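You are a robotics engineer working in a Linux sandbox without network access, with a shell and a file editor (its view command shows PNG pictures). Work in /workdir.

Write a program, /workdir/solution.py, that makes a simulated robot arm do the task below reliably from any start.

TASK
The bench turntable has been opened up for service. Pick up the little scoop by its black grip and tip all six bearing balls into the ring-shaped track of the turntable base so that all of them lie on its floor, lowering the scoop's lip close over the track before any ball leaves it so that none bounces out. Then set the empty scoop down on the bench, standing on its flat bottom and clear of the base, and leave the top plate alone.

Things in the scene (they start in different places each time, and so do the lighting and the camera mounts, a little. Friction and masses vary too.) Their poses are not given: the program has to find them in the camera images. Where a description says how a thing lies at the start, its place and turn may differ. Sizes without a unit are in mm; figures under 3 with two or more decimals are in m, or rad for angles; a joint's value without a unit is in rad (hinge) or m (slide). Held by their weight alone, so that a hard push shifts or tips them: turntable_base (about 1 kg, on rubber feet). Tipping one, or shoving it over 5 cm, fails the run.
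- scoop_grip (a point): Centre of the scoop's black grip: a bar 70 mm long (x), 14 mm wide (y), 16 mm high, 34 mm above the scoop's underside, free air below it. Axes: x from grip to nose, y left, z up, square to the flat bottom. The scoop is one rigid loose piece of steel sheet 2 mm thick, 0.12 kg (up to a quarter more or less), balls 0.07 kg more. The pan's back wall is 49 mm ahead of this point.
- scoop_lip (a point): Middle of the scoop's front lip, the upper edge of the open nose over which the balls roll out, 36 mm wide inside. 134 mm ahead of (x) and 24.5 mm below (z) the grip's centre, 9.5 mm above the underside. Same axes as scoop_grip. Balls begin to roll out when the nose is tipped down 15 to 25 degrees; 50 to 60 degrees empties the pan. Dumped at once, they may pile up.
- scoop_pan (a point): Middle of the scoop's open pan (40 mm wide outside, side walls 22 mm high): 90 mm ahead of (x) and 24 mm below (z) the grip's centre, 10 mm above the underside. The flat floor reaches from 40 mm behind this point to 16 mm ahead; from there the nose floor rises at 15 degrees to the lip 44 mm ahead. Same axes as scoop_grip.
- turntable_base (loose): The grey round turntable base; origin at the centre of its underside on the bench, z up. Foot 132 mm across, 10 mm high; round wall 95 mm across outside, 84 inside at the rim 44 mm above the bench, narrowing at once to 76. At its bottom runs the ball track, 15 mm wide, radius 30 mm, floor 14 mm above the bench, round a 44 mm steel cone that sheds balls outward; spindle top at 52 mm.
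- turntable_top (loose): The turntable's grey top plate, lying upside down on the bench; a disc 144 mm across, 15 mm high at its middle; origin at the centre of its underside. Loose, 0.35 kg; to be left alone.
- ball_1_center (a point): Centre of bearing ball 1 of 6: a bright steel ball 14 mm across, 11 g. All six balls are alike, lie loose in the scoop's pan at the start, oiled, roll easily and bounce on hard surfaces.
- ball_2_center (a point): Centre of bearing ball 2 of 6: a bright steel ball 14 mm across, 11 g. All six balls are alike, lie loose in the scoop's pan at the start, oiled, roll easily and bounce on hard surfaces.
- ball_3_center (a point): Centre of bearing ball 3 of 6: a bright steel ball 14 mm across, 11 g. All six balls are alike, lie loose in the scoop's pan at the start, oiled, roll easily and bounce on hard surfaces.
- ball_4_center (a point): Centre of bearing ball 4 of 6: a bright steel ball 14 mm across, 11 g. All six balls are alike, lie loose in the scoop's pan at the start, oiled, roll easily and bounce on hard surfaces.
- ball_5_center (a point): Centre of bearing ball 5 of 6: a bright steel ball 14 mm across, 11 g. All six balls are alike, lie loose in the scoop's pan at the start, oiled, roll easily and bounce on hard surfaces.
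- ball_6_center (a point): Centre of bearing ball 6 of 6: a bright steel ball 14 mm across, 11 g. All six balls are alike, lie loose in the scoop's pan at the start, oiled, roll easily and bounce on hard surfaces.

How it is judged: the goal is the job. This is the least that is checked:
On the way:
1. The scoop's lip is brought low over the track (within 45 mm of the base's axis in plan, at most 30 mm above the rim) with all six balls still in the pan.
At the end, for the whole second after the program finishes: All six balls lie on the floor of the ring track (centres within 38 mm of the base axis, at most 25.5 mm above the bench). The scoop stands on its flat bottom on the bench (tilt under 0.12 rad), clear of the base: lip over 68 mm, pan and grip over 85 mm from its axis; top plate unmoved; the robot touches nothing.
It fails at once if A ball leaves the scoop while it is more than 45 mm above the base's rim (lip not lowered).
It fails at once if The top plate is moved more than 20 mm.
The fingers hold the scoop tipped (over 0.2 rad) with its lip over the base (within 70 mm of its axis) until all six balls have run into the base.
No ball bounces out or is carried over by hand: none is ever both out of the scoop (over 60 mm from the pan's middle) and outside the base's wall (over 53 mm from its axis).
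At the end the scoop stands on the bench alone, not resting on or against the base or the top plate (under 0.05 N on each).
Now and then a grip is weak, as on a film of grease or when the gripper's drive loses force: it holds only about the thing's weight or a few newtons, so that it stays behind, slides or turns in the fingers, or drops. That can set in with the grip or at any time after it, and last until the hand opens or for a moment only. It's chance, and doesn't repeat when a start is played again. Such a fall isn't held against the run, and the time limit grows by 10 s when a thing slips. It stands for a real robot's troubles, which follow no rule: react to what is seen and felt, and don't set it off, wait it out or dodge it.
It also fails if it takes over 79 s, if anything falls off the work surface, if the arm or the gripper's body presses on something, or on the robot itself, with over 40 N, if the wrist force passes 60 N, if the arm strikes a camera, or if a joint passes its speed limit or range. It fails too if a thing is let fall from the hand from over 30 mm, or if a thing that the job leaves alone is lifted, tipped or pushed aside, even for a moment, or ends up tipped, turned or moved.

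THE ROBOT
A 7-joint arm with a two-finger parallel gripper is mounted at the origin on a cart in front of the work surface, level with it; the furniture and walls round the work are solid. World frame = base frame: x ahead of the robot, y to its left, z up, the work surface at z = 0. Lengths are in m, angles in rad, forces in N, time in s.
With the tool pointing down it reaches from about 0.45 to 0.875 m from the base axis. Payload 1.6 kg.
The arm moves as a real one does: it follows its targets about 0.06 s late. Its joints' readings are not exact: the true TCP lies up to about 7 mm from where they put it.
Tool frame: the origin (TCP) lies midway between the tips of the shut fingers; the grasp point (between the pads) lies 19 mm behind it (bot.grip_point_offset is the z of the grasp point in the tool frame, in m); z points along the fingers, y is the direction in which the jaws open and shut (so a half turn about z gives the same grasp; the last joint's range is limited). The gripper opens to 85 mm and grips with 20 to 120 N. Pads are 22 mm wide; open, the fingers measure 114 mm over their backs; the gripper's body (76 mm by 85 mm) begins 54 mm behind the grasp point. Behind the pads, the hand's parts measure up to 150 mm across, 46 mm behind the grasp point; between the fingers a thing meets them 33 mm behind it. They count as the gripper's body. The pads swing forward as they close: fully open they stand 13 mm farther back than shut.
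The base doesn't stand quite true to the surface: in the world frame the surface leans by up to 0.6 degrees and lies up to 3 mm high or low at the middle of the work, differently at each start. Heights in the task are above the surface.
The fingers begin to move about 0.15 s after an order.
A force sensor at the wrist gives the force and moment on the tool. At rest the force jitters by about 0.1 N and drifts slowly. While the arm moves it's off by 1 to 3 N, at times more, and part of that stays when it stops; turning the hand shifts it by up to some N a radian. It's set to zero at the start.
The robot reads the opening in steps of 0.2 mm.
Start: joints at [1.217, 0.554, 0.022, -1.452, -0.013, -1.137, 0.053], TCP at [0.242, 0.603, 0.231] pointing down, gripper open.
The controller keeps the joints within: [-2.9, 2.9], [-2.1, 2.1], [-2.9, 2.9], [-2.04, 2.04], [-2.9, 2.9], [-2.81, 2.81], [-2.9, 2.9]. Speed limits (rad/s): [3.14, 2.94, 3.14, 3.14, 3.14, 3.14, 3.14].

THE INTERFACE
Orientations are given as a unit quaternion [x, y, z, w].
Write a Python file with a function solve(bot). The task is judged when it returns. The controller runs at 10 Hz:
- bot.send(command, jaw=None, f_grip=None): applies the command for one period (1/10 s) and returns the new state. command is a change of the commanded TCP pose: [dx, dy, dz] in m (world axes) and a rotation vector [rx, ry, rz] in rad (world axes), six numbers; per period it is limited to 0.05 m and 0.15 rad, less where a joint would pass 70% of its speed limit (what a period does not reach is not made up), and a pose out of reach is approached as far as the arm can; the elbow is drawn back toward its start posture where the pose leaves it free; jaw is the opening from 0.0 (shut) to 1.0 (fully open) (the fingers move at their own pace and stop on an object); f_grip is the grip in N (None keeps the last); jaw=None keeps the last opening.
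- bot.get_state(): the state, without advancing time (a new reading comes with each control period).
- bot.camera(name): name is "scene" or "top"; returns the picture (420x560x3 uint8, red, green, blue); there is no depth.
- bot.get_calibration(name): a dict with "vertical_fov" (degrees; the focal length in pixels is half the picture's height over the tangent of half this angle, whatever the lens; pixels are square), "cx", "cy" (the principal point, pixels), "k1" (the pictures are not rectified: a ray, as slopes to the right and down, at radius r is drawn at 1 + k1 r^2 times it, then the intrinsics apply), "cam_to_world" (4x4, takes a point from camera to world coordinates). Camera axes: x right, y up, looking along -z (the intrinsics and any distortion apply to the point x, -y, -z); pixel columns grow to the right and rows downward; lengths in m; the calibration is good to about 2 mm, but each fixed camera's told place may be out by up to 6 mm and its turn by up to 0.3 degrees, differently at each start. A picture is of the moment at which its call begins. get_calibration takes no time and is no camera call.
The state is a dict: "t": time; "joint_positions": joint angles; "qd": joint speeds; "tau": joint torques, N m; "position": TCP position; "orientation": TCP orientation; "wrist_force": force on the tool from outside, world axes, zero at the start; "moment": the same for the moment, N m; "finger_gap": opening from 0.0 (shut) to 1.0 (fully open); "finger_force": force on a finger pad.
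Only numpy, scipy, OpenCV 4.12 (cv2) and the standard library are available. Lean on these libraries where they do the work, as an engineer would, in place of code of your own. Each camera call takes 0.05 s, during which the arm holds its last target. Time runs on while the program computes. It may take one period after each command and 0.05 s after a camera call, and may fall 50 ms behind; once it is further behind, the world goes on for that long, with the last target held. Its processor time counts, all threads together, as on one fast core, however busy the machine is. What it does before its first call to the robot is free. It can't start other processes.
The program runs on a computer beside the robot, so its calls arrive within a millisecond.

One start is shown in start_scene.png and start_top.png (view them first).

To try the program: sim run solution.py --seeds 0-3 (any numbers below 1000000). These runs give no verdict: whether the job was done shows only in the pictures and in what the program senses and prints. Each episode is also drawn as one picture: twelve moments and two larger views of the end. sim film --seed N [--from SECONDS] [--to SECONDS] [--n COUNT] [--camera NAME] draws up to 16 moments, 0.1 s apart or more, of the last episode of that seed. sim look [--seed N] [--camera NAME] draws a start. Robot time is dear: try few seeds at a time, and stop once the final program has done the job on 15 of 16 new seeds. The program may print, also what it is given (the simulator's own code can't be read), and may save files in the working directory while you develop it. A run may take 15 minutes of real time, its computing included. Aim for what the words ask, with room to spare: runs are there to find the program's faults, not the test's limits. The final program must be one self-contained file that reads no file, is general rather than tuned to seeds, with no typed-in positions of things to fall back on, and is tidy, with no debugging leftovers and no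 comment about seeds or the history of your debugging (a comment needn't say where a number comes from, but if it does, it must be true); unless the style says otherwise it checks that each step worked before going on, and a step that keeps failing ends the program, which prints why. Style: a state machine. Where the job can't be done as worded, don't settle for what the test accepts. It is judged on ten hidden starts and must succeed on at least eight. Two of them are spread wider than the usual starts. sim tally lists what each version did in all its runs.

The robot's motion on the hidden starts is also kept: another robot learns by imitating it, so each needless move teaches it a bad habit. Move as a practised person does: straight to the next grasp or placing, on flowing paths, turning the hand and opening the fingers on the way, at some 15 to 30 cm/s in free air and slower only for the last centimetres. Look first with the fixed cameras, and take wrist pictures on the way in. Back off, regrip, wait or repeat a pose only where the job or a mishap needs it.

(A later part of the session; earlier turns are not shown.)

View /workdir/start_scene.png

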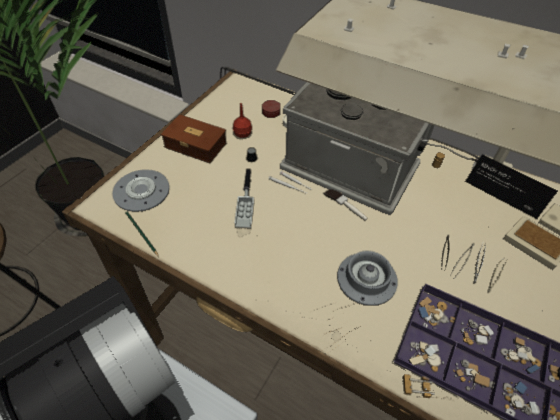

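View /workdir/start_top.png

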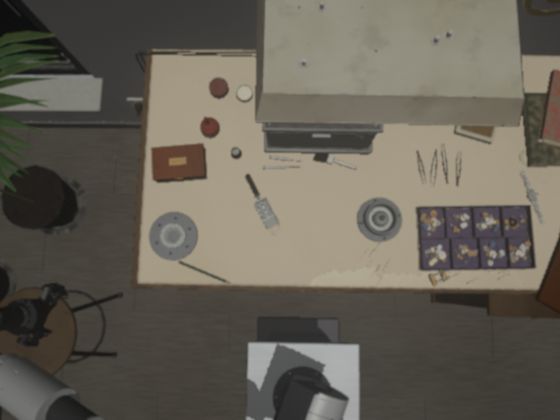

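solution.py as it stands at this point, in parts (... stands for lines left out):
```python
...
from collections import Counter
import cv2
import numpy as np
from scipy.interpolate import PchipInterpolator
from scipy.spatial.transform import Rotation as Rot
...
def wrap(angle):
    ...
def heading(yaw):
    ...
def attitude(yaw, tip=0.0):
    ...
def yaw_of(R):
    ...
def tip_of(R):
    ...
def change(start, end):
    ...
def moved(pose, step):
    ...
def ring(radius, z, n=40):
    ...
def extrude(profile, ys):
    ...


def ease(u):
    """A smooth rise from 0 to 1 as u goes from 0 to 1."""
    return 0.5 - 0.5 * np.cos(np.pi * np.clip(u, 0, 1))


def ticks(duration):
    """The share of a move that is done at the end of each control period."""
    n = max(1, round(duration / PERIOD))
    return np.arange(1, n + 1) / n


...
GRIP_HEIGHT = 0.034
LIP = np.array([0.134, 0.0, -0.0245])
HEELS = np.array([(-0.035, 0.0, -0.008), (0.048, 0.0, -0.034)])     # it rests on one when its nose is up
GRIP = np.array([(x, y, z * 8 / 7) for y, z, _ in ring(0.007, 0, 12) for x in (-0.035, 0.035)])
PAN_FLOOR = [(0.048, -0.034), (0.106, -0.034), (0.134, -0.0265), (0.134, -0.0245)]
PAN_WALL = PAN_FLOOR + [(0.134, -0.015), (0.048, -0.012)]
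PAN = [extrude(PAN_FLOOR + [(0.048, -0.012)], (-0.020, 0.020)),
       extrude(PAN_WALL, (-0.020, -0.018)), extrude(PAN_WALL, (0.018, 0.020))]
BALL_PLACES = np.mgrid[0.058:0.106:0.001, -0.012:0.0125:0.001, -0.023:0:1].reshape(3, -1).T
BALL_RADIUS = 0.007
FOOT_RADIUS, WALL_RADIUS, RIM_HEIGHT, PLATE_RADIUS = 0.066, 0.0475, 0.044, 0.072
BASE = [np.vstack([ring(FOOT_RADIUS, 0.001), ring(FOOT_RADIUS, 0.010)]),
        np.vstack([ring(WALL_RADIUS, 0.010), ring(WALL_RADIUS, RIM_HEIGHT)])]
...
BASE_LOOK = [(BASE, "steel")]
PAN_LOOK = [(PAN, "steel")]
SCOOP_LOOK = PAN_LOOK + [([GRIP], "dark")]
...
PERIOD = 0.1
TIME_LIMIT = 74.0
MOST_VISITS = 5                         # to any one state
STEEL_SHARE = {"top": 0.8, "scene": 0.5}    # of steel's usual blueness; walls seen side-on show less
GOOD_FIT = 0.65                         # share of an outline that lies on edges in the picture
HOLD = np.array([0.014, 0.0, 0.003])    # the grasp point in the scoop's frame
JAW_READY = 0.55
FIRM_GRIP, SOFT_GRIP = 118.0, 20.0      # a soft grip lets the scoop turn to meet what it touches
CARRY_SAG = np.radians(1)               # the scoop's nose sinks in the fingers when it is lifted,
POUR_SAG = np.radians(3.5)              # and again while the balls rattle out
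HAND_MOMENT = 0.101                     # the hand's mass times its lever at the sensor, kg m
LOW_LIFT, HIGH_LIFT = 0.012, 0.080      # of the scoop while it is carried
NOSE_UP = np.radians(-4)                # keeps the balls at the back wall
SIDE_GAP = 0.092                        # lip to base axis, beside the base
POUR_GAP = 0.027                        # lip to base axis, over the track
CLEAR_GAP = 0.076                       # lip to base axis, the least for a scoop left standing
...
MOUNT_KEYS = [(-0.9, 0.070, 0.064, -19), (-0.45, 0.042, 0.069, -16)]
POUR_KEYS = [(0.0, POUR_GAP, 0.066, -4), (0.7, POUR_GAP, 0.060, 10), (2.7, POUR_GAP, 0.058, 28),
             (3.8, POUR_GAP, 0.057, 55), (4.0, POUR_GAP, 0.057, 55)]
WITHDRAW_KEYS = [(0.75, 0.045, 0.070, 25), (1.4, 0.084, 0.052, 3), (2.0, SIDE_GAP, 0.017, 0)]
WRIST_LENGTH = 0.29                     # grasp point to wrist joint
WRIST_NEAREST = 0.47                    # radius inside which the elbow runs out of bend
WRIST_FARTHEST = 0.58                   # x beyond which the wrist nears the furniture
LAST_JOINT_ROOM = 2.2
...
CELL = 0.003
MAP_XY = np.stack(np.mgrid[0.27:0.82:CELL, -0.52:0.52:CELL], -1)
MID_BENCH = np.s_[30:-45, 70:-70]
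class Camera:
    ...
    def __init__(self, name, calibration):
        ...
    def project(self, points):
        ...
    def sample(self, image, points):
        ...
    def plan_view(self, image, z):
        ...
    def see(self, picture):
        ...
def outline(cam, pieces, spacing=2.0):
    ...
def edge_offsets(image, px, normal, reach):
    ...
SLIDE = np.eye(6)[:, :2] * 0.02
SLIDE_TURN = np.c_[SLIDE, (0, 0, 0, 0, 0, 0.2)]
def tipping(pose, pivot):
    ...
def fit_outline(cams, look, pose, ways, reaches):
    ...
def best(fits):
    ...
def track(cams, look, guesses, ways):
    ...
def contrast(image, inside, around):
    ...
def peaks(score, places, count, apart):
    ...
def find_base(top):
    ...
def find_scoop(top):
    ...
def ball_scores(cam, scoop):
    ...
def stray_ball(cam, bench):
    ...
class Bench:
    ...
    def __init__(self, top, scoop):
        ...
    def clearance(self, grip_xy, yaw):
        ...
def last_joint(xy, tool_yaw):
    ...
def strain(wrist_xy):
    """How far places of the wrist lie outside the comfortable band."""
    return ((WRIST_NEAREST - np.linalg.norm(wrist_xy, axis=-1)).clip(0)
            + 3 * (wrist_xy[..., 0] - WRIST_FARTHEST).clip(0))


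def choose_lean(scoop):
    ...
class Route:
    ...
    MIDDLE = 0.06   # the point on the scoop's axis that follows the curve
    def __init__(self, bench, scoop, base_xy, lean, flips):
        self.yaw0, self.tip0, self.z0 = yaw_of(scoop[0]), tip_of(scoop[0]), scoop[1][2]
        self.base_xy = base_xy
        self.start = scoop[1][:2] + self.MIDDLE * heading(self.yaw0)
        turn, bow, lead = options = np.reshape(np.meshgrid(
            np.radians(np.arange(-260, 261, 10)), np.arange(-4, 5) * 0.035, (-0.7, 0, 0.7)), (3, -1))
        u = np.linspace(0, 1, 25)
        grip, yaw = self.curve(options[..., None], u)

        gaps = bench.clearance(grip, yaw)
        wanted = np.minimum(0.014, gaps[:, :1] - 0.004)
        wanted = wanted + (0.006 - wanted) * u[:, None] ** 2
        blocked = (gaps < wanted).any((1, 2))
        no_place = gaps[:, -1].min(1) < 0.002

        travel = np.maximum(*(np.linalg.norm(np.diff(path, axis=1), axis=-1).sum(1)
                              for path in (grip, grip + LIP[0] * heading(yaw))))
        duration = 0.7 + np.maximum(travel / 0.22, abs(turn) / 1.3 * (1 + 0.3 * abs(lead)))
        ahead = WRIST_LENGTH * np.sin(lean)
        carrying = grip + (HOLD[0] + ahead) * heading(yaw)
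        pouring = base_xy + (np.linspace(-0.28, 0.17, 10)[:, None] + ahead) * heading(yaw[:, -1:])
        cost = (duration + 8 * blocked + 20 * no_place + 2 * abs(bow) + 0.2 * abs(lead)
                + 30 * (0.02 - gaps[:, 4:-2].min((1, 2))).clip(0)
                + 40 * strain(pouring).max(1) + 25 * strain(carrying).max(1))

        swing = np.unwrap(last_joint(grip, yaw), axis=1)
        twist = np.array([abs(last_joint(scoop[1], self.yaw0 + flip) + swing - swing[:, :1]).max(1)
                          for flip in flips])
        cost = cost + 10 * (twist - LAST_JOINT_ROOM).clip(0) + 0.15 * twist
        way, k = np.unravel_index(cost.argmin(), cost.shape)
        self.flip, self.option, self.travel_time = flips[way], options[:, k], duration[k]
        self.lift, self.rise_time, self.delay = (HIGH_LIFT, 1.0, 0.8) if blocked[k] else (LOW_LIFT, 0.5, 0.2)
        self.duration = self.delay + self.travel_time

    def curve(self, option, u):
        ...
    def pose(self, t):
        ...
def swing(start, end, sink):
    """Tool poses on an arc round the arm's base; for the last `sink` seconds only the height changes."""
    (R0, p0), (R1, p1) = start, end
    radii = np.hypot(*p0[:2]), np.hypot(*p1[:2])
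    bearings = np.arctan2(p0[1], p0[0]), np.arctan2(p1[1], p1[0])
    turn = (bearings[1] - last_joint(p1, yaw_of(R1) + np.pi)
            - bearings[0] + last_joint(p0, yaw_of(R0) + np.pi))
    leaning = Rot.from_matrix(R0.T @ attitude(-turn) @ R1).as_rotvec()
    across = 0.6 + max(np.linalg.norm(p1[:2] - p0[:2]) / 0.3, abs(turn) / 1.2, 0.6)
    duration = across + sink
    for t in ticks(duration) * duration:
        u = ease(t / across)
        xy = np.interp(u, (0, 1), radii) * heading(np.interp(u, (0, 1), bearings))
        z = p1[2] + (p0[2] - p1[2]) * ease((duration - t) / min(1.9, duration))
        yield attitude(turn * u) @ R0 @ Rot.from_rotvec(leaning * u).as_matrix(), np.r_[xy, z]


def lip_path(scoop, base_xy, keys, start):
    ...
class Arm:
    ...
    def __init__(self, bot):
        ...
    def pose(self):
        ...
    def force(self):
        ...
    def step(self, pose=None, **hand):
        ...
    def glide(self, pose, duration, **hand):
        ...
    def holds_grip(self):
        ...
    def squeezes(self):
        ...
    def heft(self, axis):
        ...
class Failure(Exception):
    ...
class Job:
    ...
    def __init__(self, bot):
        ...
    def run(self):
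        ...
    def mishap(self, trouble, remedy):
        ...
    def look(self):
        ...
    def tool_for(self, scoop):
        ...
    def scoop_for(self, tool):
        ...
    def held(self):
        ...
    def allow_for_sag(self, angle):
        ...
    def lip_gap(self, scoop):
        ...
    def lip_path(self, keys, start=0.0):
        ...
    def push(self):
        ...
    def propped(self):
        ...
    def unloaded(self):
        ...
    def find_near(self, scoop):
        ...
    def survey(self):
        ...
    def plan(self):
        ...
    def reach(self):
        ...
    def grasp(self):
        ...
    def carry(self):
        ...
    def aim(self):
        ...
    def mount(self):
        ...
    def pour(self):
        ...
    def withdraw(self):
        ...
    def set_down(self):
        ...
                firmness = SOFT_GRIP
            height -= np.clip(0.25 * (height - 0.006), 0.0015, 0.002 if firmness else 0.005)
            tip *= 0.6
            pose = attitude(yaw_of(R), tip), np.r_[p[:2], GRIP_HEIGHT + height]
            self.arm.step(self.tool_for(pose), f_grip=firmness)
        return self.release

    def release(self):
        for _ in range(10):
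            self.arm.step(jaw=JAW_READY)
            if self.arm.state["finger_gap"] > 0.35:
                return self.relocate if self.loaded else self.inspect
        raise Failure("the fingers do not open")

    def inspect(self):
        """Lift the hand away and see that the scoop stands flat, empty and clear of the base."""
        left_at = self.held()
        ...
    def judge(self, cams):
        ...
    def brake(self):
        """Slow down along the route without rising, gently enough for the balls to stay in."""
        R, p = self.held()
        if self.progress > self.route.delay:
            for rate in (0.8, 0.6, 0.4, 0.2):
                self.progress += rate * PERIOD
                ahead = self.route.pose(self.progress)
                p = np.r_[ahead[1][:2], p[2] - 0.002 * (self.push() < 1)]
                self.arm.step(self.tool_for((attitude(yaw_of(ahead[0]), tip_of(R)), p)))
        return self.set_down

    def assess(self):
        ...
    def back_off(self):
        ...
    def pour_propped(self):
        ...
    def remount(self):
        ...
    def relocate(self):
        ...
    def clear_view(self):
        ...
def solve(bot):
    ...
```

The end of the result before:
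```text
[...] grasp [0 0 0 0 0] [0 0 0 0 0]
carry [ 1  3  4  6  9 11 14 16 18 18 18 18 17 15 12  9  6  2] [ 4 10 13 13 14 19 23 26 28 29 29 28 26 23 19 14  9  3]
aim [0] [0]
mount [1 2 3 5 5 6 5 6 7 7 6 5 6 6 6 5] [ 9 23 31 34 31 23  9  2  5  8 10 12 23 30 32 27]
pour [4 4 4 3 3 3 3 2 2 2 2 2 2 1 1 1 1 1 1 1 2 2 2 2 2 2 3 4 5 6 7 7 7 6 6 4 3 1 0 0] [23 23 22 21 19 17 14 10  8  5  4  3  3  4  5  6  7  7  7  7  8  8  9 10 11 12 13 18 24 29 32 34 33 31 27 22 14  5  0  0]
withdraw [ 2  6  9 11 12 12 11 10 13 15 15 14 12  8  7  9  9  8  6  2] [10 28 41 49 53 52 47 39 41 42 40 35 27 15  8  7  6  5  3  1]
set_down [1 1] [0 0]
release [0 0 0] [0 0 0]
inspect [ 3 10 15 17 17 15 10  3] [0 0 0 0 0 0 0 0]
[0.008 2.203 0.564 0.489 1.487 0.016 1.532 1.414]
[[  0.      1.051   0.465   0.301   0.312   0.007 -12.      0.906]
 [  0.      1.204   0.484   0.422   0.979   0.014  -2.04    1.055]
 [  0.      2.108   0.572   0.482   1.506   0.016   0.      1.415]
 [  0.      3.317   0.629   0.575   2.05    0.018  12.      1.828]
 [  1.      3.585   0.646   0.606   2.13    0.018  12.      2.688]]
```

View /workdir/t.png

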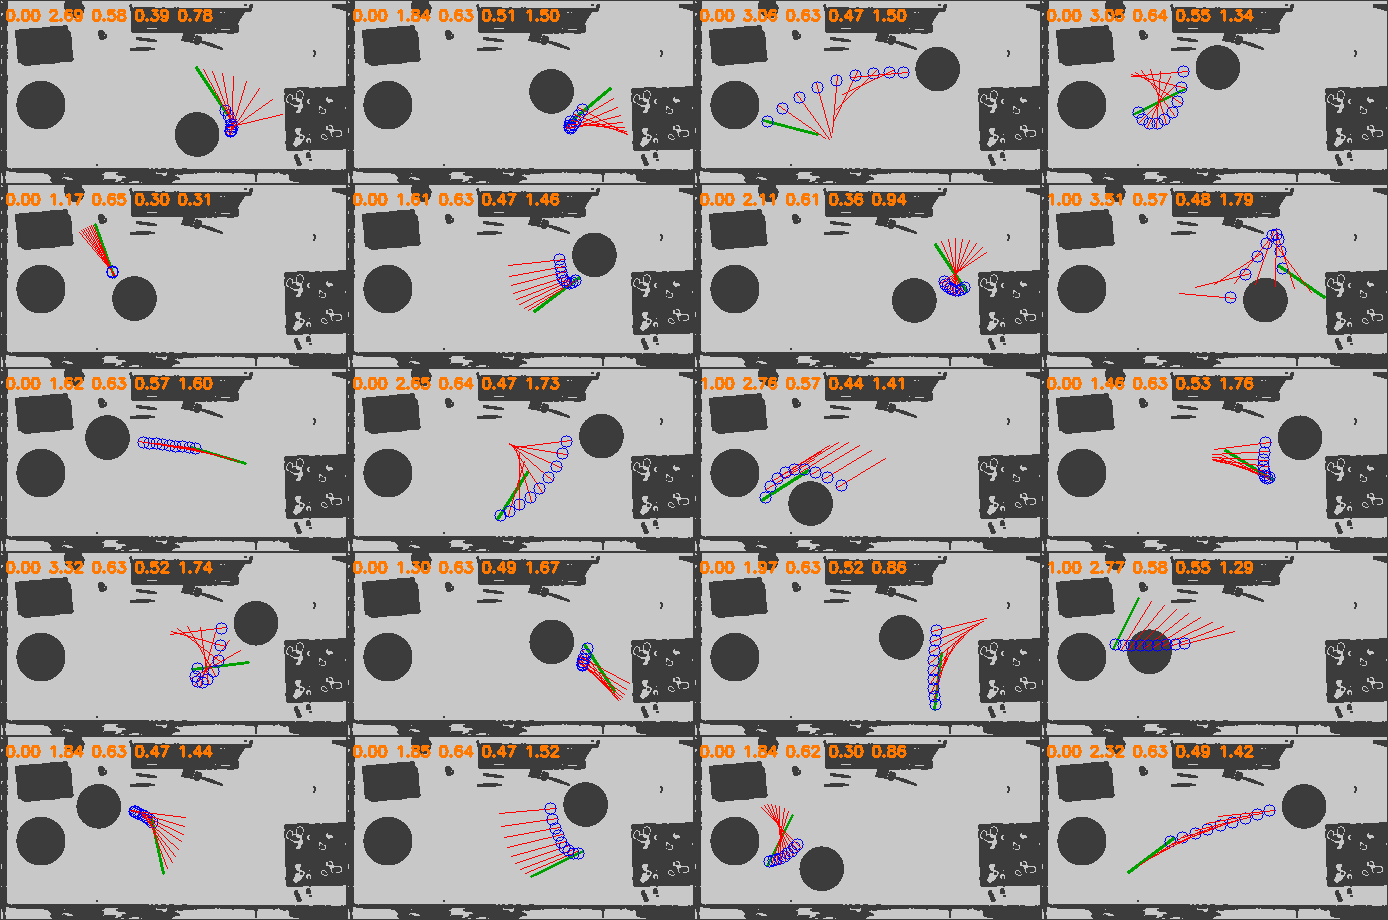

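```bash
cd /workdir; python3 - <<'E'
import re
s=open('solution.py').read()
def rep(a,b):
    global s
    assert a in s,a
    s=s.replace(a,b)
s=re.sub(r'^ *print\("DBG.*\n','',s,flags=re.M)
rep("+ 3 * (wrist_xy","+ 2 * (wrist_xy")
rep('''        cost = (duration + 8 * blocked''','''        awkward = np.maximum(strain(pouring).max(1), 0.6 * strain(carrying).max(1))
        cost = (duration + 8 * blocked''')
rep("+ 40 * strain(pouring).max(1) + 25 * strain(carrying).max(1))","+ 30 * awkward + 1000 * awkward ** 2)")
rep('''def ticks(''','''def cruise(t, duration, ramp):
    """Like ease, but at a steady speed between two ramps, each up to half the duration long."""
    def run_up(t):
        t = max(t, 0.0)
        return t - ramp / 2 if t > ramp else (t - ramp / np.pi * np.sin(np.pi * t / ramp)) / 2
    return (run_up(t) - run_up(t - duration + ramp)) / (duration - ramp)


def ticks(''')
rep('''    across = 0.6 + max(np.linalg.norm(p1[:2] - p0[:2]) / 0.3, abs(turn) / 1.2, 0.6)
''','''    ramp = 0.7
    across = ramp + max(np.linalg.norm(p1[:2] - p0[:2]) / 0.28, abs(turn) / 1.3, ramp)
''')
rep("u = ease(t / across)","u = cruise(t, across, ramp)")
rep("sink=0.7","sink=0.5")
rep('''                p = np.r_[ahead[1][:2], p[2] - 0.002 * (self.push() < 1)]
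''','''                sinking = p[2] > GRIP_HEIGHT + 0.008 and self.push() < 1
                p = np.r_[ahead[1][:2], p[2] - 0.002 * sinking]
''')
rep('''    def release(self):
        for _ in range(10):
            self.arm.step(jaw=JAW_READY)
''','''    def release(self):
        here = self.arm.pose()
        for _ in range(10):
            self.arm.step(here, jaw=JAW_READY)
''')
open('solution.py','w').write(s)
E
python3 an11.py; awk 'length>110{print FILENAME": "FNR}' solution.py; sed -n '/^# -* planning/,$p' solution.py
```

```text
[0.02  2.21  0.564 0.49  1.482 0.016 1.448 1.421]
[[  0.      0.973   0.449   0.406   0.84    0.003 -12.      0.906]
 [  0.      1.209   0.484   0.424   0.96    0.014  -2.      1.067]
 [  0.      2.146   0.572   0.482   1.498   0.016   0.      1.419]
 [  0.02    3.317   0.623   0.58    2.05    0.018  12.      1.829]
 [  1.      3.662   0.631   0.606   2.13    0.018  12.      2.172]]
solution.py: 813
solution.py: 823
# ------------------------------------------------------------------ planning
def last_joint(xy, tool_yaw):
    """The last joint's angle, roughly, with the tool pointing down."""
    return wrap(np.arctan2(xy[..., 1], xy[..., 0]) - tool_yaw)


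def strain(wrist_xy):
    """How far places of the wrist lie outside the comfortable band."""
    return ((WRIST_NEAREST - np.linalg.norm(wrist_xy, axis=-1)).clip(0)
            + 2 * (wrist_xy[..., 0] - WRIST_FARTHEST).clip(0))


def choose_lean(scoop):
    """How far the hand leans toward the scoop's nose, to keep the wrist comfortable at the grasp."""
    R, p = scoop
    leans = np.radians(np.arange(-12, 13, 2))
    wrist = (p + R @ HOLD)[:2] + WRIST_LENGTH * np.sin(leans)[:, None] * heading(yaw_of(R))
    return leans[np.argmin(strain(wrist) + 0.15 * abs(leans))]


class Route:
    """The cheapest of a family of curves from where the scoop stands to the base's side.

    Where the bench is clear the scoop skims it, so that the balls are never far above it.
    """

    MIDDLE = 0.06   # the point on the scoop's axis that follows the curve

    def __init__(self, bench, scoop, base_xy, lean, flips):
        self.yaw0, self.tip0, self.z0 = yaw_of(scoop[0]), tip_of(scoop[0]), scoop[1][2]
        self.base_xy = base_xy
        self.start = scoop[1][:2] + self.MIDDLE * heading(self.yaw0)
        turn, bow, lead = options = np.reshape(np.meshgrid(
            np.radians(np.arange(-260, 261, 10)), np.arange(-4, 5) * 0.035, (-0.7, 0, 0.7)), (3, -1))
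        u = np.linspace(0, 1, 25)
        grip, yaw = self.curve(options[..., None], u)

        gaps = bench.clearance(grip, yaw)
        wanted = np.minimum(0.014, gaps[:, :1] - 0.004)
        wanted = wanted + (0.006 - wanted) * u[:, None] ** 2
        blocked = (gaps < wanted).any((1, 2))
        no_place = gaps[:, -1].min(1) < 0.002

        travel = np.maximum(*(np.linalg.norm(np.diff(path, axis=1), axis=-1).sum(1)
                              for path in (grip, grip + LIP[0] * heading(yaw))))
        duration = 0.7 + np.maximum(travel / 0.22, abs(turn) / 1.3 * (1 + 0.3 * abs(lead)))
        ahead = WRIST_LENGTH * np.sin(lean)
        carrying = grip + (HOLD[0] + ahead) * heading(yaw)
        pouring = base_xy + (np.linspace(-0.28, 0.17, 10)[:, None] + ahead) * heading(yaw[:, -1:])
        awkward = np.maximum(strain(pouring).max(1), 0.6 * strain(carrying).max(1))
        cost = (duration + 8 * blocked + 20 * no_place + 2 * abs(bow) + 0.2 * abs(lead)
                + 30 * (0.02 - gaps[:, 4:-2].min((1, 2))).clip(0)
                + 30 * awkward + 1000 * awkward ** 2)

        swing = np.unwrap(last_joint(grip, yaw), axis=1)
        twist = np.array([abs(last_joint(scoop[1], self.yaw0 + flip) + swing - swing[:, :1]).max(1)
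                          for flip in flips])
        cost = cost + 10 * (twist - LAST_JOINT_ROOM).clip(0) + 0.15 * twist
        way, k = np.unravel_index(cost.argmin(), cost.shape)
        self.flip, self.option, self.travel_time = flips[way], options[:, k], duration[k]
        self.lift, self.rise_time, self.delay = (HIGH_LIFT, 1.0, 0.8) if blocked[k] else (LOW_LIFT, 0.5, 0.2)
        self.duration = self.delay + self.travel_time

    def curve(self, option, u):
        """The grip's place and yaw at the share u of the way."""
        turn, bow, lead = option
        end = self.base_xy - (SIDE_GAP + LIP[0] - self.MIDDLE) * heading(self.yaw0 + turn)
        outward = self.base_xy / np.linalg.norm(self.base_xy)
        yaw = self.yaw0 + turn * (u + lead * u * (1 - u))
        middle = (self.start + (end - self.start) * u[..., None]
                  + outward * (4 * bow * u * (1 - u))[..., None])
        return middle - self.MIDDLE * heading(yaw), yaw

    def pose(self, t):
        grip, yaw = self.curve(self.option, ease((t - self.delay) / self.travel_time))
        risen = ease(t / self.rise_time)
        tip = self.tip0 + (NOSE_UP - self.tip0) * risen
        return attitude(yaw, tip), np.r_[grip, self.z0 + (GRIP_HEIGHT + self.lift - self.z0) * risen]


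def swing(start, end, sink):
    """Tool poses on an arc round the arm's base; for the last `sink` seconds only the height changes."""
    (R0, p0), (R1, p1) = start, end
    radii = np.hypot(*p0[:2]), np.hypot(*p1[:2])
    bearings = np.arctan2(p0[1], p0[0]), np.arctan2(p1[1], p1[0])
    turn = (bearings[1] - last_joint(p1, yaw_of(R1) + np.pi)
            - bearings[0] + last_joint(p0, yaw_of(R0) + np.pi))
    leaning = Rot.from_matrix(R0.T @ attitude(-turn) @ R1).as_rotvec()
    ramp = 0.7
    across = ramp + max(np.linalg.norm(p1[:2] - p0[:2]) / 0.28, abs(turn) / 1.3, ramp)
    duration = across + sink
    for t in ticks(duration) * duration:
        u = cruise(t, across, ramp)
        xy = np.interp(u, (0, 1), radii) * heading(np.interp(u, (0, 1), bearings))
        z = p1[2] + (p0[2] - p1[2]) * ease((duration - t) / min(1.9, duration))
        yield attitude(turn * u) @ R0 @ Rot.from_rotvec(leaning * u).as_matrix(), np.r_[xy, z]


def lip_path(scoop, base_xy, keys, start):
    """Timed poses that lead from the scoop's, at the time `start`, smoothly through the keys."""
    R, p = scoop
    yaw, end = yaw_of(R), keys[-1][0]
    rows = [(start, *(p + R @ LIP), tip_of(R))]
    rows += [(t, *(base_xy - gap * heading(yaw)), z, np.radians(tip)) for t, gap, z, tip in keys]
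    rows = np.array([(start - 1, *rows[0][1:])] + rows + [(end + 1, *rows[-1][1:])])   # at rest at both ends
    curve = PchipInterpolator(rows[:, 0], rows[:, 1:])
    for t in start + ticks(end - start) * (end - start):
        *lip, tip = curve(t)
        R = attitude(yaw, tip)
        yield t, (R, lip - R @ LIP)


# ------------------------------------------------------------------ the arm
class Arm:
    """Sends absolute tool poses, keeps track of the controller's target and reads the senses."""

    def __init__(self, bot):
        self.bot = bot
        self.state = bot.get_state()
        self.target = self.pose()
        self.velocity = self.acceleration = np.zeros(3)

    def pose(self):
        return Rot.from_quat(self.state["orientation"]).as_matrix(), np.array(self.state["position"])

    def force(self):
        return np.array(self.state["wrist_force"])

    def step(self, pose=None, **hand):
        command = change(self.target, pose or self.target)
        command /= max(1, np.linalg.norm(command[:3]) / 0.045, np.linalg.norm(command[3:]) / 0.145)
        self.state = self.bot.send(command, **hand)
        # The arm trails by half a command; much more than that is motion the controller dropped.
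        dropped = change(self.target, self.pose()) - 0.5 * command
        slack = np.repeat((0.002, 0.008), 3) + 0.2 * abs(command)
        self.target = moved(self.target, command + 0.6 * (dropped - dropped.clip(-slack, slack)))
        # The motion of the hand's centre of mass.
        velocity = (command[:3] - np.cross(command[3:], 0.12 * self.target[0][:, 2])) / PERIOD
        self.velocity, self.acceleration = velocity, (velocity - self.velocity) / PERIOD

    def glide(self, pose, duration, **hand):
        start, whole = self.target, change(self.target, pose)
        for u in ticks(duration):
            self.step(moved(start, whole * ease(u)), **hand)

    def holds_grip(self):
        return 0.10 < self.state["finger_gap"] < 0.22

    def squeezes(self):
        return self.holds_grip() and self.state["finger_force"] > 0.4 * FIRM_GRIP

    def heft(self, axis):
        """The load on the hand, from the moment about the scoop's cross axis and from the weight.

        It has an offset, and falls by about 1 when the full pan comes to rest on something.
        """
        own = HAND_MOMENT * np.cross(self.acceleration + (0, 0, 9.81), self.pose()[0][:, 2])
        return ((self.state["moment"] - own) @ axis / 0.115 - self.force()[2] / 1.1) / 2


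# ------------------------------------------------------------------ the job
class Failure(Exception):
    """The job cannot go on; the message says why."""


class Job:
    """The state machine: each state is a method that returns the next one."""

    def __init__(self, bot):
        self.bot, self.arm = bot, Arm(bot)
        self.cams = [Camera(name, bot.get_calibration(name)) for name in ("top", "scene")]
        self.top, self.scene = self.cams
        self.home = self.arm.pose()
        self.visits, self.trouble = Counter(), "none"
        self.loaded = True              # the balls are still in the pan
        self.disturbed = False          # the last pour did not go as planned
        self.base = self.bench = None
        self.scoop = None               # its pose where it last stood
        self.route, self.progress = None, 0.0
        self.tool_in_scoop = None
        self.shift = np.zeros(3)        # from places as the cameras see them to the arm's readings
        self.path = None                # what is left of the lip's path
        self.hefts, self.empty_force = [], 0.0

    def run(self):
        state = self.survey
        while state:
            self.visits[state] += 1
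            if self.visits[state] > MOST_VISITS:
                raise Failure(f"{state.__name__} came up too often; last trouble: {self.trouble}")
            if self.arm.state["t"] > TIME_LIMIT:
                raise Failure(f"out of time before {state.__name__}; last trouble: {self.trouble}")
            state = state()

    # ---- helpers
    def mishap(self, trouble, remedy):
        print(f"{self.arm.state['t']:.1f} s: {trouble}; going on with {remedy.__name__}")
        self.trouble = trouble
        return remedy

    def look(self):
        for cam in self.cams:
            cam.see(self.bot.camera(cam.name))

    def tool_for(self, scoop):
        R, p = scoop
        return R @ self.tool_in_scoop[0], p + R @ self.tool_in_scoop[1] + self.shift

    def scoop_for(self, tool):
        R = tool[0] @ self.tool_in_scoop[0].T
        return R, tool[1] - R @ self.tool_in_scoop[1] - self.shift

    def held(self):
        """Where the scoop is being sent, if it still sits in the fingers as it was taken."""
        return self.scoop_for(self.arm.target)

    def allow_for_sag(self, angle):
        R, p = self.tool_in_scoop
        self.tool_in_scoop = attitude(0, -angle) @ R, HOLD + attitude(0, -angle) @ (p - HOLD)

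    def lip_gap(self, scoop):
        return np.linalg.norm((scoop[1] + scoop[0] @ LIP - self.base[1])[:2])

    def lip_path(self, keys, start=0.0):
        return lip_path(self.held(), self.base[1][:2], keys, start)

    def push(self):
        """The upward force on the hand, over that on the empty hand."""
        return self.arm.force()[2] - self.empty_force

    def propped(self):
        """Whether the scoop stands with its nose on the base's rim."""
        return tip_of(self.scoop[0]) < np.radians(-15) and self.lip_gap(self.scoop) < WALL_RADIUS

    def unloaded(self):
        """Whether the full pan's load has been off the hand for two periods."""
        self.hefts.append(self.arm.heft(self.held()[0][:, 1]))
        return self.loaded and np.median(self.hefts[-8:-2]) - max(self.hefts[-2:]) > 0.6

    def find_near(self, scoop):
        """Seek the scoop round a pose: standing flat, or with its nose up on the base's foot or rim."""
        yaw, xy = yaw_of(scoop[0]), scoop[1][:2]
        at_base = np.linalg.norm(xy - self.base[1][:2]) - LIP[0] < CLEAR_GAP
        turns = [attitude(yaw, tip) for tip in np.radians((0, -6, -12, -20, -28) if at_base else (0,))]
        guesses = [(R, np.r_[xy + ahead * heading(yaw), -(HEELS @ R[2]).min()])
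                   for R in turns for ahead in (0, -0.02, 0.02)]
        return track(self.cams, SCOOP_LOOK, guesses, SLIDE_TURN)

    # ---- the usual course
    def survey(self):
        """Find the base and the scoop, and shift both cameras to agree on where the base is."""
        self.look()
        from_top, base_quality = find_base(self.top)
        if base_quality < GOOD_FIT:
            return self.mishap("the base was not found", self.survey)
        scoop, scoop_quality = find_scoop(self.top)
        if scoop_quality < GOOD_FIT:
            return self.mishap("the scoop was not found", self.survey)
        from_scene, quality = fit_outline([self.scene], BASE_LOOK, from_top, SLIDE, (10, 7, 5, 3, 2, 1.5))
        half = (from_scene[1] - from_top[1]) / 2 * (quality >= GOOD_FIT)
        self.top.place, self.scene.place = self.top.place + half, self.scene.place - half
        self.base = np.eye(3), from_top[1] + half
        self.scoop, _ = fit_outline(self.cams, SCOOP_LOOK, (scoop[0], scoop[1] + half), SLIDE_TURN, (3, 2))
        self.bench = Bench(self.top, self.scoop)
        return self.plan

    def plan(self):
        """Choose the grasp and the route. Fingers that are round the grip already stay that way round."""
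        at_grip = self.arm.target[1][2] < GRIP_HEIGHT + 0.03
        flips = (self.route.flip,) if at_grip else (0, np.pi)
        lean = 0.0 if self.propped() else choose_lean(self.scoop)
        self.route = Route(self.bench, self.scoop, self.base[1][:2], lean, flips)
        R = attitude(0, lean) @ attitude(self.route.flip) @ np.diag([1.0, -1, -1])
        self.tool_in_scoop = R, HOLD - R[:, 2] * self.bot.grip_point_offset
        if at_grip:
            self.arm.glide(self.tool_for(self.scoop), 0.6, f_grip=FIRM_GRIP)
            return self.grasp
        return self.reach

    def reach(self):
        """Swing round the arm's base to above the grip and sink onto it, in one motion."""
        forces = []
        for pose in swing(self.arm.target, self.tool_for(self.scoop), sink=0.5):
            self.arm.step(pose, jaw=JAW_READY, f_grip=FIRM_GRIP)
            forces.append(self.arm.force())
            if np.linalg.norm(forces[-1] - np.median(forces[-8:], axis=0)) > 9:
                return self.mishap("the hand met something on the way in", self.clear_view)
        return self.grasp

    def grasp(self):
        empty_hand = []
        for _ in range(12):
            gap = self.arm.state["finger_gap"]
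            if gap > 0.25:
                empty_hand.append((self.arm.heft(self.scoop[0][:, 1]), self.arm.force()[2]))
            self.arm.step(self.tool_for(self.scoop), jaw=0.0)
            if gap < 0.25 and abs(gap - self.arm.state["finger_gap"]) < 0.015:
                break
        heft, self.empty_force = np.median(empty_hand, axis=0)
        self.hefts = [heft + 1.0] * 8   # what the lift should bring
        if not self.arm.squeezes():
            return self.mishap("the fingers got no firm hold", self.release)
        return self.remount if self.propped() else self.carry

    def carry(self):
        for self.progress in ticks(self.route.duration) * self.route.duration:
            self.arm.step(self.tool_for(self.route.pose(self.progress)))
            if not self.arm.squeezes() or (self.progress > 0.35 and self.unloaded()):
                return self.mishap("the scoop slipped while carried", self.brake)
        return self.aim if self.loaded else self.set_down

    def aim(self):
        """Measure the pan against the base, which takes out the arm's and the cameras' errors."""
        self.arm.step()
        self.allow_for_sag(CARRY_SAG)
        self.look()
        seen, cams = track(self.cams, PAN_LOOK, [self.scoop_for(self.arm.pose())], SLIDE)
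        if not cams and self.visits[self.aim] == 1:
            return self.mishap("the pan is not where the hand should hold it", self.set_down)
        if not cams:
            return self.mishap("the pan is hidden, but was seen standing here", self.mount)
        tipped, _ = fit_outline(cams, PAN_LOOK, seen, np.c_[SLIDE, tipping(seen, HOLD)], (4, 2, 1.5))
        turned = tip_of(tipped[0]) - tip_of(seen[0])
        if turned > np.radians(6.5):
            return self.mishap("the scoop has turned in the fingers", self.set_down)
        if turned > np.radians(3):      # less than this is within the error of the fit
            self.allow_for_sag(turned)
            seen = tipped
        # The part of the error that turned with the hand is a grasp off its mark along the bar.
        error = (seen[1] - self.scoop_for(self.arm.pose())[1]) * (1, 1, 0)
        then, now = attitude(self.route.yaw0), attitude(yaw_of(seen[0]))
        effects = np.c_[now[:, 0] - then[:, 0], -then[:, 1]]
        along = np.linalg.solve(effects.T @ effects + 0.3 * np.eye(2), effects.T @ error)[0]
        self.tool_in_scoop = self.tool_in_scoop[0], self.tool_in_scoop[1] - (along, 0, 0)
        self.shift = self.shift + self.scoop_for(self.arm.pose())[1] - seen[1]
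        return self.mount

    def mount(self):
        """Raise the nose and bring the lip over the track."""
        rest = self.arm.force()
        self.path = self.lip_path(MOUNT_KEYS + POUR_KEYS, start=-1.6)
        for t, pose in self.path:
            self.arm.step(self.tool_for(pose))
            if not self.arm.squeezes() or self.unloaded():
                return self.mishap("the scoop slipped on its way over the rim", self.assess)
            if np.linalg.norm(self.arm.force() - rest) > 4.5:
                return self.mishap("the scoop bumped into the base", self.back_off)
            if t > -PERIOD / 2:
                return self.pour

    def pour(self):
        """Tip about the lip, slowly while the balls run out, and give way if it presses on the rim."""
        rest, give = self.push(), 0.0
        for t, (R, p) in self.path:
            self.allow_for_sag(POUR_SAG * (ease(t - 0.6) - ease(t - 0.6 - PERIOD)))
            self.arm.step(self.tool_for((R, p + (0, 0, give))))
            if not self.arm.squeezes():
                return self.mishap("the scoop slipped while pouring", self.pour_propped)
            if self.push() - rest > 3:
                give = min(give + 0.0015, 0.008)
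        self.loaded = self.disturbed = False
        return self.withdraw

    def withdraw(self):
        """Level the scoop on the way to the base's side. If it has slipped, set_down feels the way down."""
        rest, slipped = self.arm.force(), False
        for t, pose in self.lip_path(WITHDRAW_KEYS):
            self.arm.step(self.tool_for(pose), f_grip=SOFT_GRIP if slipped else None)
            if not self.arm.holds_grip():
                return self.mishap("the scoop fell out of the fingers", self.clear_view)
            slipped |= not self.arm.squeezes() or np.linalg.norm(self.arm.force() - rest) > 5
            if slipped and WITHDRAW_KEYS[1][0] <= t < WITHDRAW_KEYS[2][0] - 0.25:
                return self.mishap("the empty scoop slipped", self.set_down)
        return self.set_down

    def set_down(self):
        """Lower the scoop until it bears on the bench. An early touch is its nose hanging low."""
        R, p = self.held()
        height, tip = p[2] - GRIP_HEIGHT, tip_of(R)
        rest, firmness = min(self.push(), 0.0), None
        while height > -0.006 and self.arm.holds_grip():
            push = self.push() - rest
            if push > 12 or (push > 2.5 and height < 0.006):
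                break
            if push > 2.5:
                firmness = SOFT_GRIP
            height -= np.clip(0.25 * (height - 0.006), 0.0015, 0.002 if firmness else 0.005)
            tip *= 0.6
            pose = attitude(yaw_of(R), tip), np.r_[p[:2], GRIP_HEIGHT + height]
            self.arm.step(self.tool_for(pose), f_grip=firmness)
        return self.release

    def release(self):
        here = self.arm.pose()
        for _ in range(10):
            self.arm.step(here, jaw=JAW_READY)
            if self.arm.state["finger_gap"] > 0.35:
                return self.relocate if self.loaded else self.inspect
        raise Failure("the fingers do not open")

    def inspect(self):
        """Lift the hand away and see that the scoop stands flat, empty and clear of the base."""
        left_at = self.held()
        R, p = self.arm.target
        self.arm.glide((R, p - 0.09 * R[:, 2]), 0.8)
        self.look()
        scoop, cams = self.find_near(left_at)
        if not cams:
            return self.mishap("the scoop is not where it was left", self.clear_view)
        self.scoop = scoop
        return self.judge(cams)

    def judge(self, cams):
        """What is left to do with a scoop that has just been seen by these cameras."""
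        if not self.loaded:
            # Only a jam, which takes three balls, outlasts a full pour; a disturbed one may leave one.
            scores = ball_scores(cams[-1], self.scoop)
            self.loaded = bool(scores[0] > 0.035 if self.disturbed else scores[2] > 0.1)
            if self.loaded and self.visits[self.withdraw] > 1:
                raise Failure("the pan still seems to hold balls after two full pours")
        if self.loaded:
            return self.mishap("there are balls in the pan", self.plan)
        if self.lip_gap(self.scoop) < CLEAR_GAP:
            return self.mishap("the scoop is not clear of the base", self.plan)
        if stray_ball(self.scene, self.bench):
            raise Failure(f"a ball lies on the bench; last trouble: {self.trouble}")
        print(f"Done: the scoop stands empty, its lip {1000 * self.lip_gap(self.scoop):.0f} mm from the axis")
        return None

    # ---- after a mishap
    def brake(self):
        """Slow down along the route without rising, gently enough for the balls to stay in."""
        R, p = self.held()
        if self.progress > self.route.delay:
            for rate in (0.8, 0.6, 0.4, 0.2):
                self.progress += rate * PERIOD
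                ahead = self.route.pose(self.progress)
                sinking = p[2] > GRIP_HEIGHT + 0.008 and self.push() < 1
                p = np.r_[ahead[1][:2], p[2] - 0.002 * sinking]
                self.arm.step(self.tool_for((attitude(yaw_of(ahead[0]), tip_of(R)), p)))
        return self.set_down

    def assess(self):
        """See whether the nose of a scoop that slipped has landed on the rim or short of it."""
        R, p = self.held()
        if not self.arm.holds_grip():
            return self.mishap("the scoop fell out of the fingers", self.clear_view)
        if self.lip_gap((R, p)) < POUR_GAP + 0.005:
            return self.pour_propped
        if self.lip_gap((R, p)) > WALL_RADIUS + 0.010:
            return self.back_off
        self.arm.step()
        self.look()
        turns = [attitude(yaw_of(R), np.radians(tip)) for tip in (-14, 5)]
        guesses = [(turn, p + (R - turn) @ HOLD) for turn in turns]
        seen, _ = best(fit_outline([self.scene], PAN_LOOK, guess, np.c_[SLIDE, tipping(guess, HOLD)], (4, 2, 1.5))
                       for guess in guesses)
        return self.pour_propped if tip_of(seen[0]) < np.radians(-5) else self.back_off

    def back_off(self):
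        """Draw the scoop straight back from the base, then level it."""
        R, p = self.held()
        yaw = yaw_of(R)
        goal = np.r_[self.base[1][:2] - (SIDE_GAP + LIP[0]) * heading(yaw), p[2]]
        for u in ticks(1.2):
            self.arm.step(self.tool_for((attitude(yaw, tip_of(R) * ease(2 - 2 * u)), p + (goal - p) * ease(u))))
        return self.set_down

    def pour_propped(self):
        """The nose rests on the rim and the fingers only carry the grip: finish the pour that way."""
        tip = np.degrees(tip_of(self.held()[0]))
        t = max(0.8, (35 - tip) / 14)
        keys = [(t / 3, 0.024, 0.052, (2 * tip + 35) / 3), (t, 0.024, 0.048, 35), (t + 0.6, 0.024, 0.048, 35),
                (t + 1.6, 0.026, 0.056, 0), (t + 2.6, 0.034, 0.060, -17)]
        for _, pose in self.lip_path(keys):
            self.arm.step(self.tool_for(pose), f_grip=SOFT_GRIP)
            if not self.arm.holds_grip() or self.push() > 12:
                return self.mishap("the scoop is no longer in the fingers", self.clear_view)
        self.loaded, self.disturbed = False, True
        return self.back_off

    def remount(self):
        """Lift a scoop that was taken with its nose on the rim: to pour, or to bring it away empty."""
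        rest = self.arm.force()
        self.path = self.lip_path(MOUNT_KEYS[1:] + POUR_KEYS * self.loaded, start=-1.3)
        for t, pose in self.path:
            self.arm.step(self.tool_for(pose))
            if not self.arm.squeezes():
                return self.mishap("the scoop slipped again at the rim", self.assess)
            if t > -0.8 and np.linalg.norm(self.arm.force() - rest) > 3.5:
                return self.mishap("the scoop bumped into the base", self.back_off)
            if t < -0.8:
                rest = self.arm.force()
            if t > -PERIOD / 2:
                return self.pour
        return self.back_off

    def relocate(self):
        """With the open fingers still round the grip, see where the scoop has come to stand."""
        self.arm.step()
        self.look()
        scoop, cams = self.find_near(self.held())
        if not cams or np.linalg.norm((scoop[1] - self.held()[1])[:2]) > 0.025:
            return self.mishap("the scoop is not between the fingers", self.clear_view)
        self.scoop = scoop
        self.base = track(self.cams, BASE_LOOK, [self.base], SLIDE)[0] or self.base
        return self.plan

    def clear_view(self):
        """Take the arm out of the pictures and seek the scoop anew."""
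        last = self.held()
        R, p = self.arm.target
        self.arm.glide((R, np.r_[p[:2], max(p[2], self.home[1][2])]), 1.2, jaw=JAW_READY)
        for pose in swing(self.arm.target, self.home, sink=0.0):
            self.arm.step(pose)
        self.look()
        self.base = track(self.cams, BASE_LOOK, [self.base], SLIDE)[0] or self.base
        scoop, cams = self.find_near(last)
        if not cams:
            scoop, cams = track(self.cams, SCOOP_LOOK, [find_scoop(self.top)[0]], SLIDE_TURN)
        if not cams:
            raise Failure(f"the scoop is nowhere to be seen standing; last trouble: {self.trouble}")
        self.scoop = scoop
        return self.judge(cams)


def solve(bot):
    try:
        Job(bot).run()
    except Failure as why:
        print("Stopped:", why)
```

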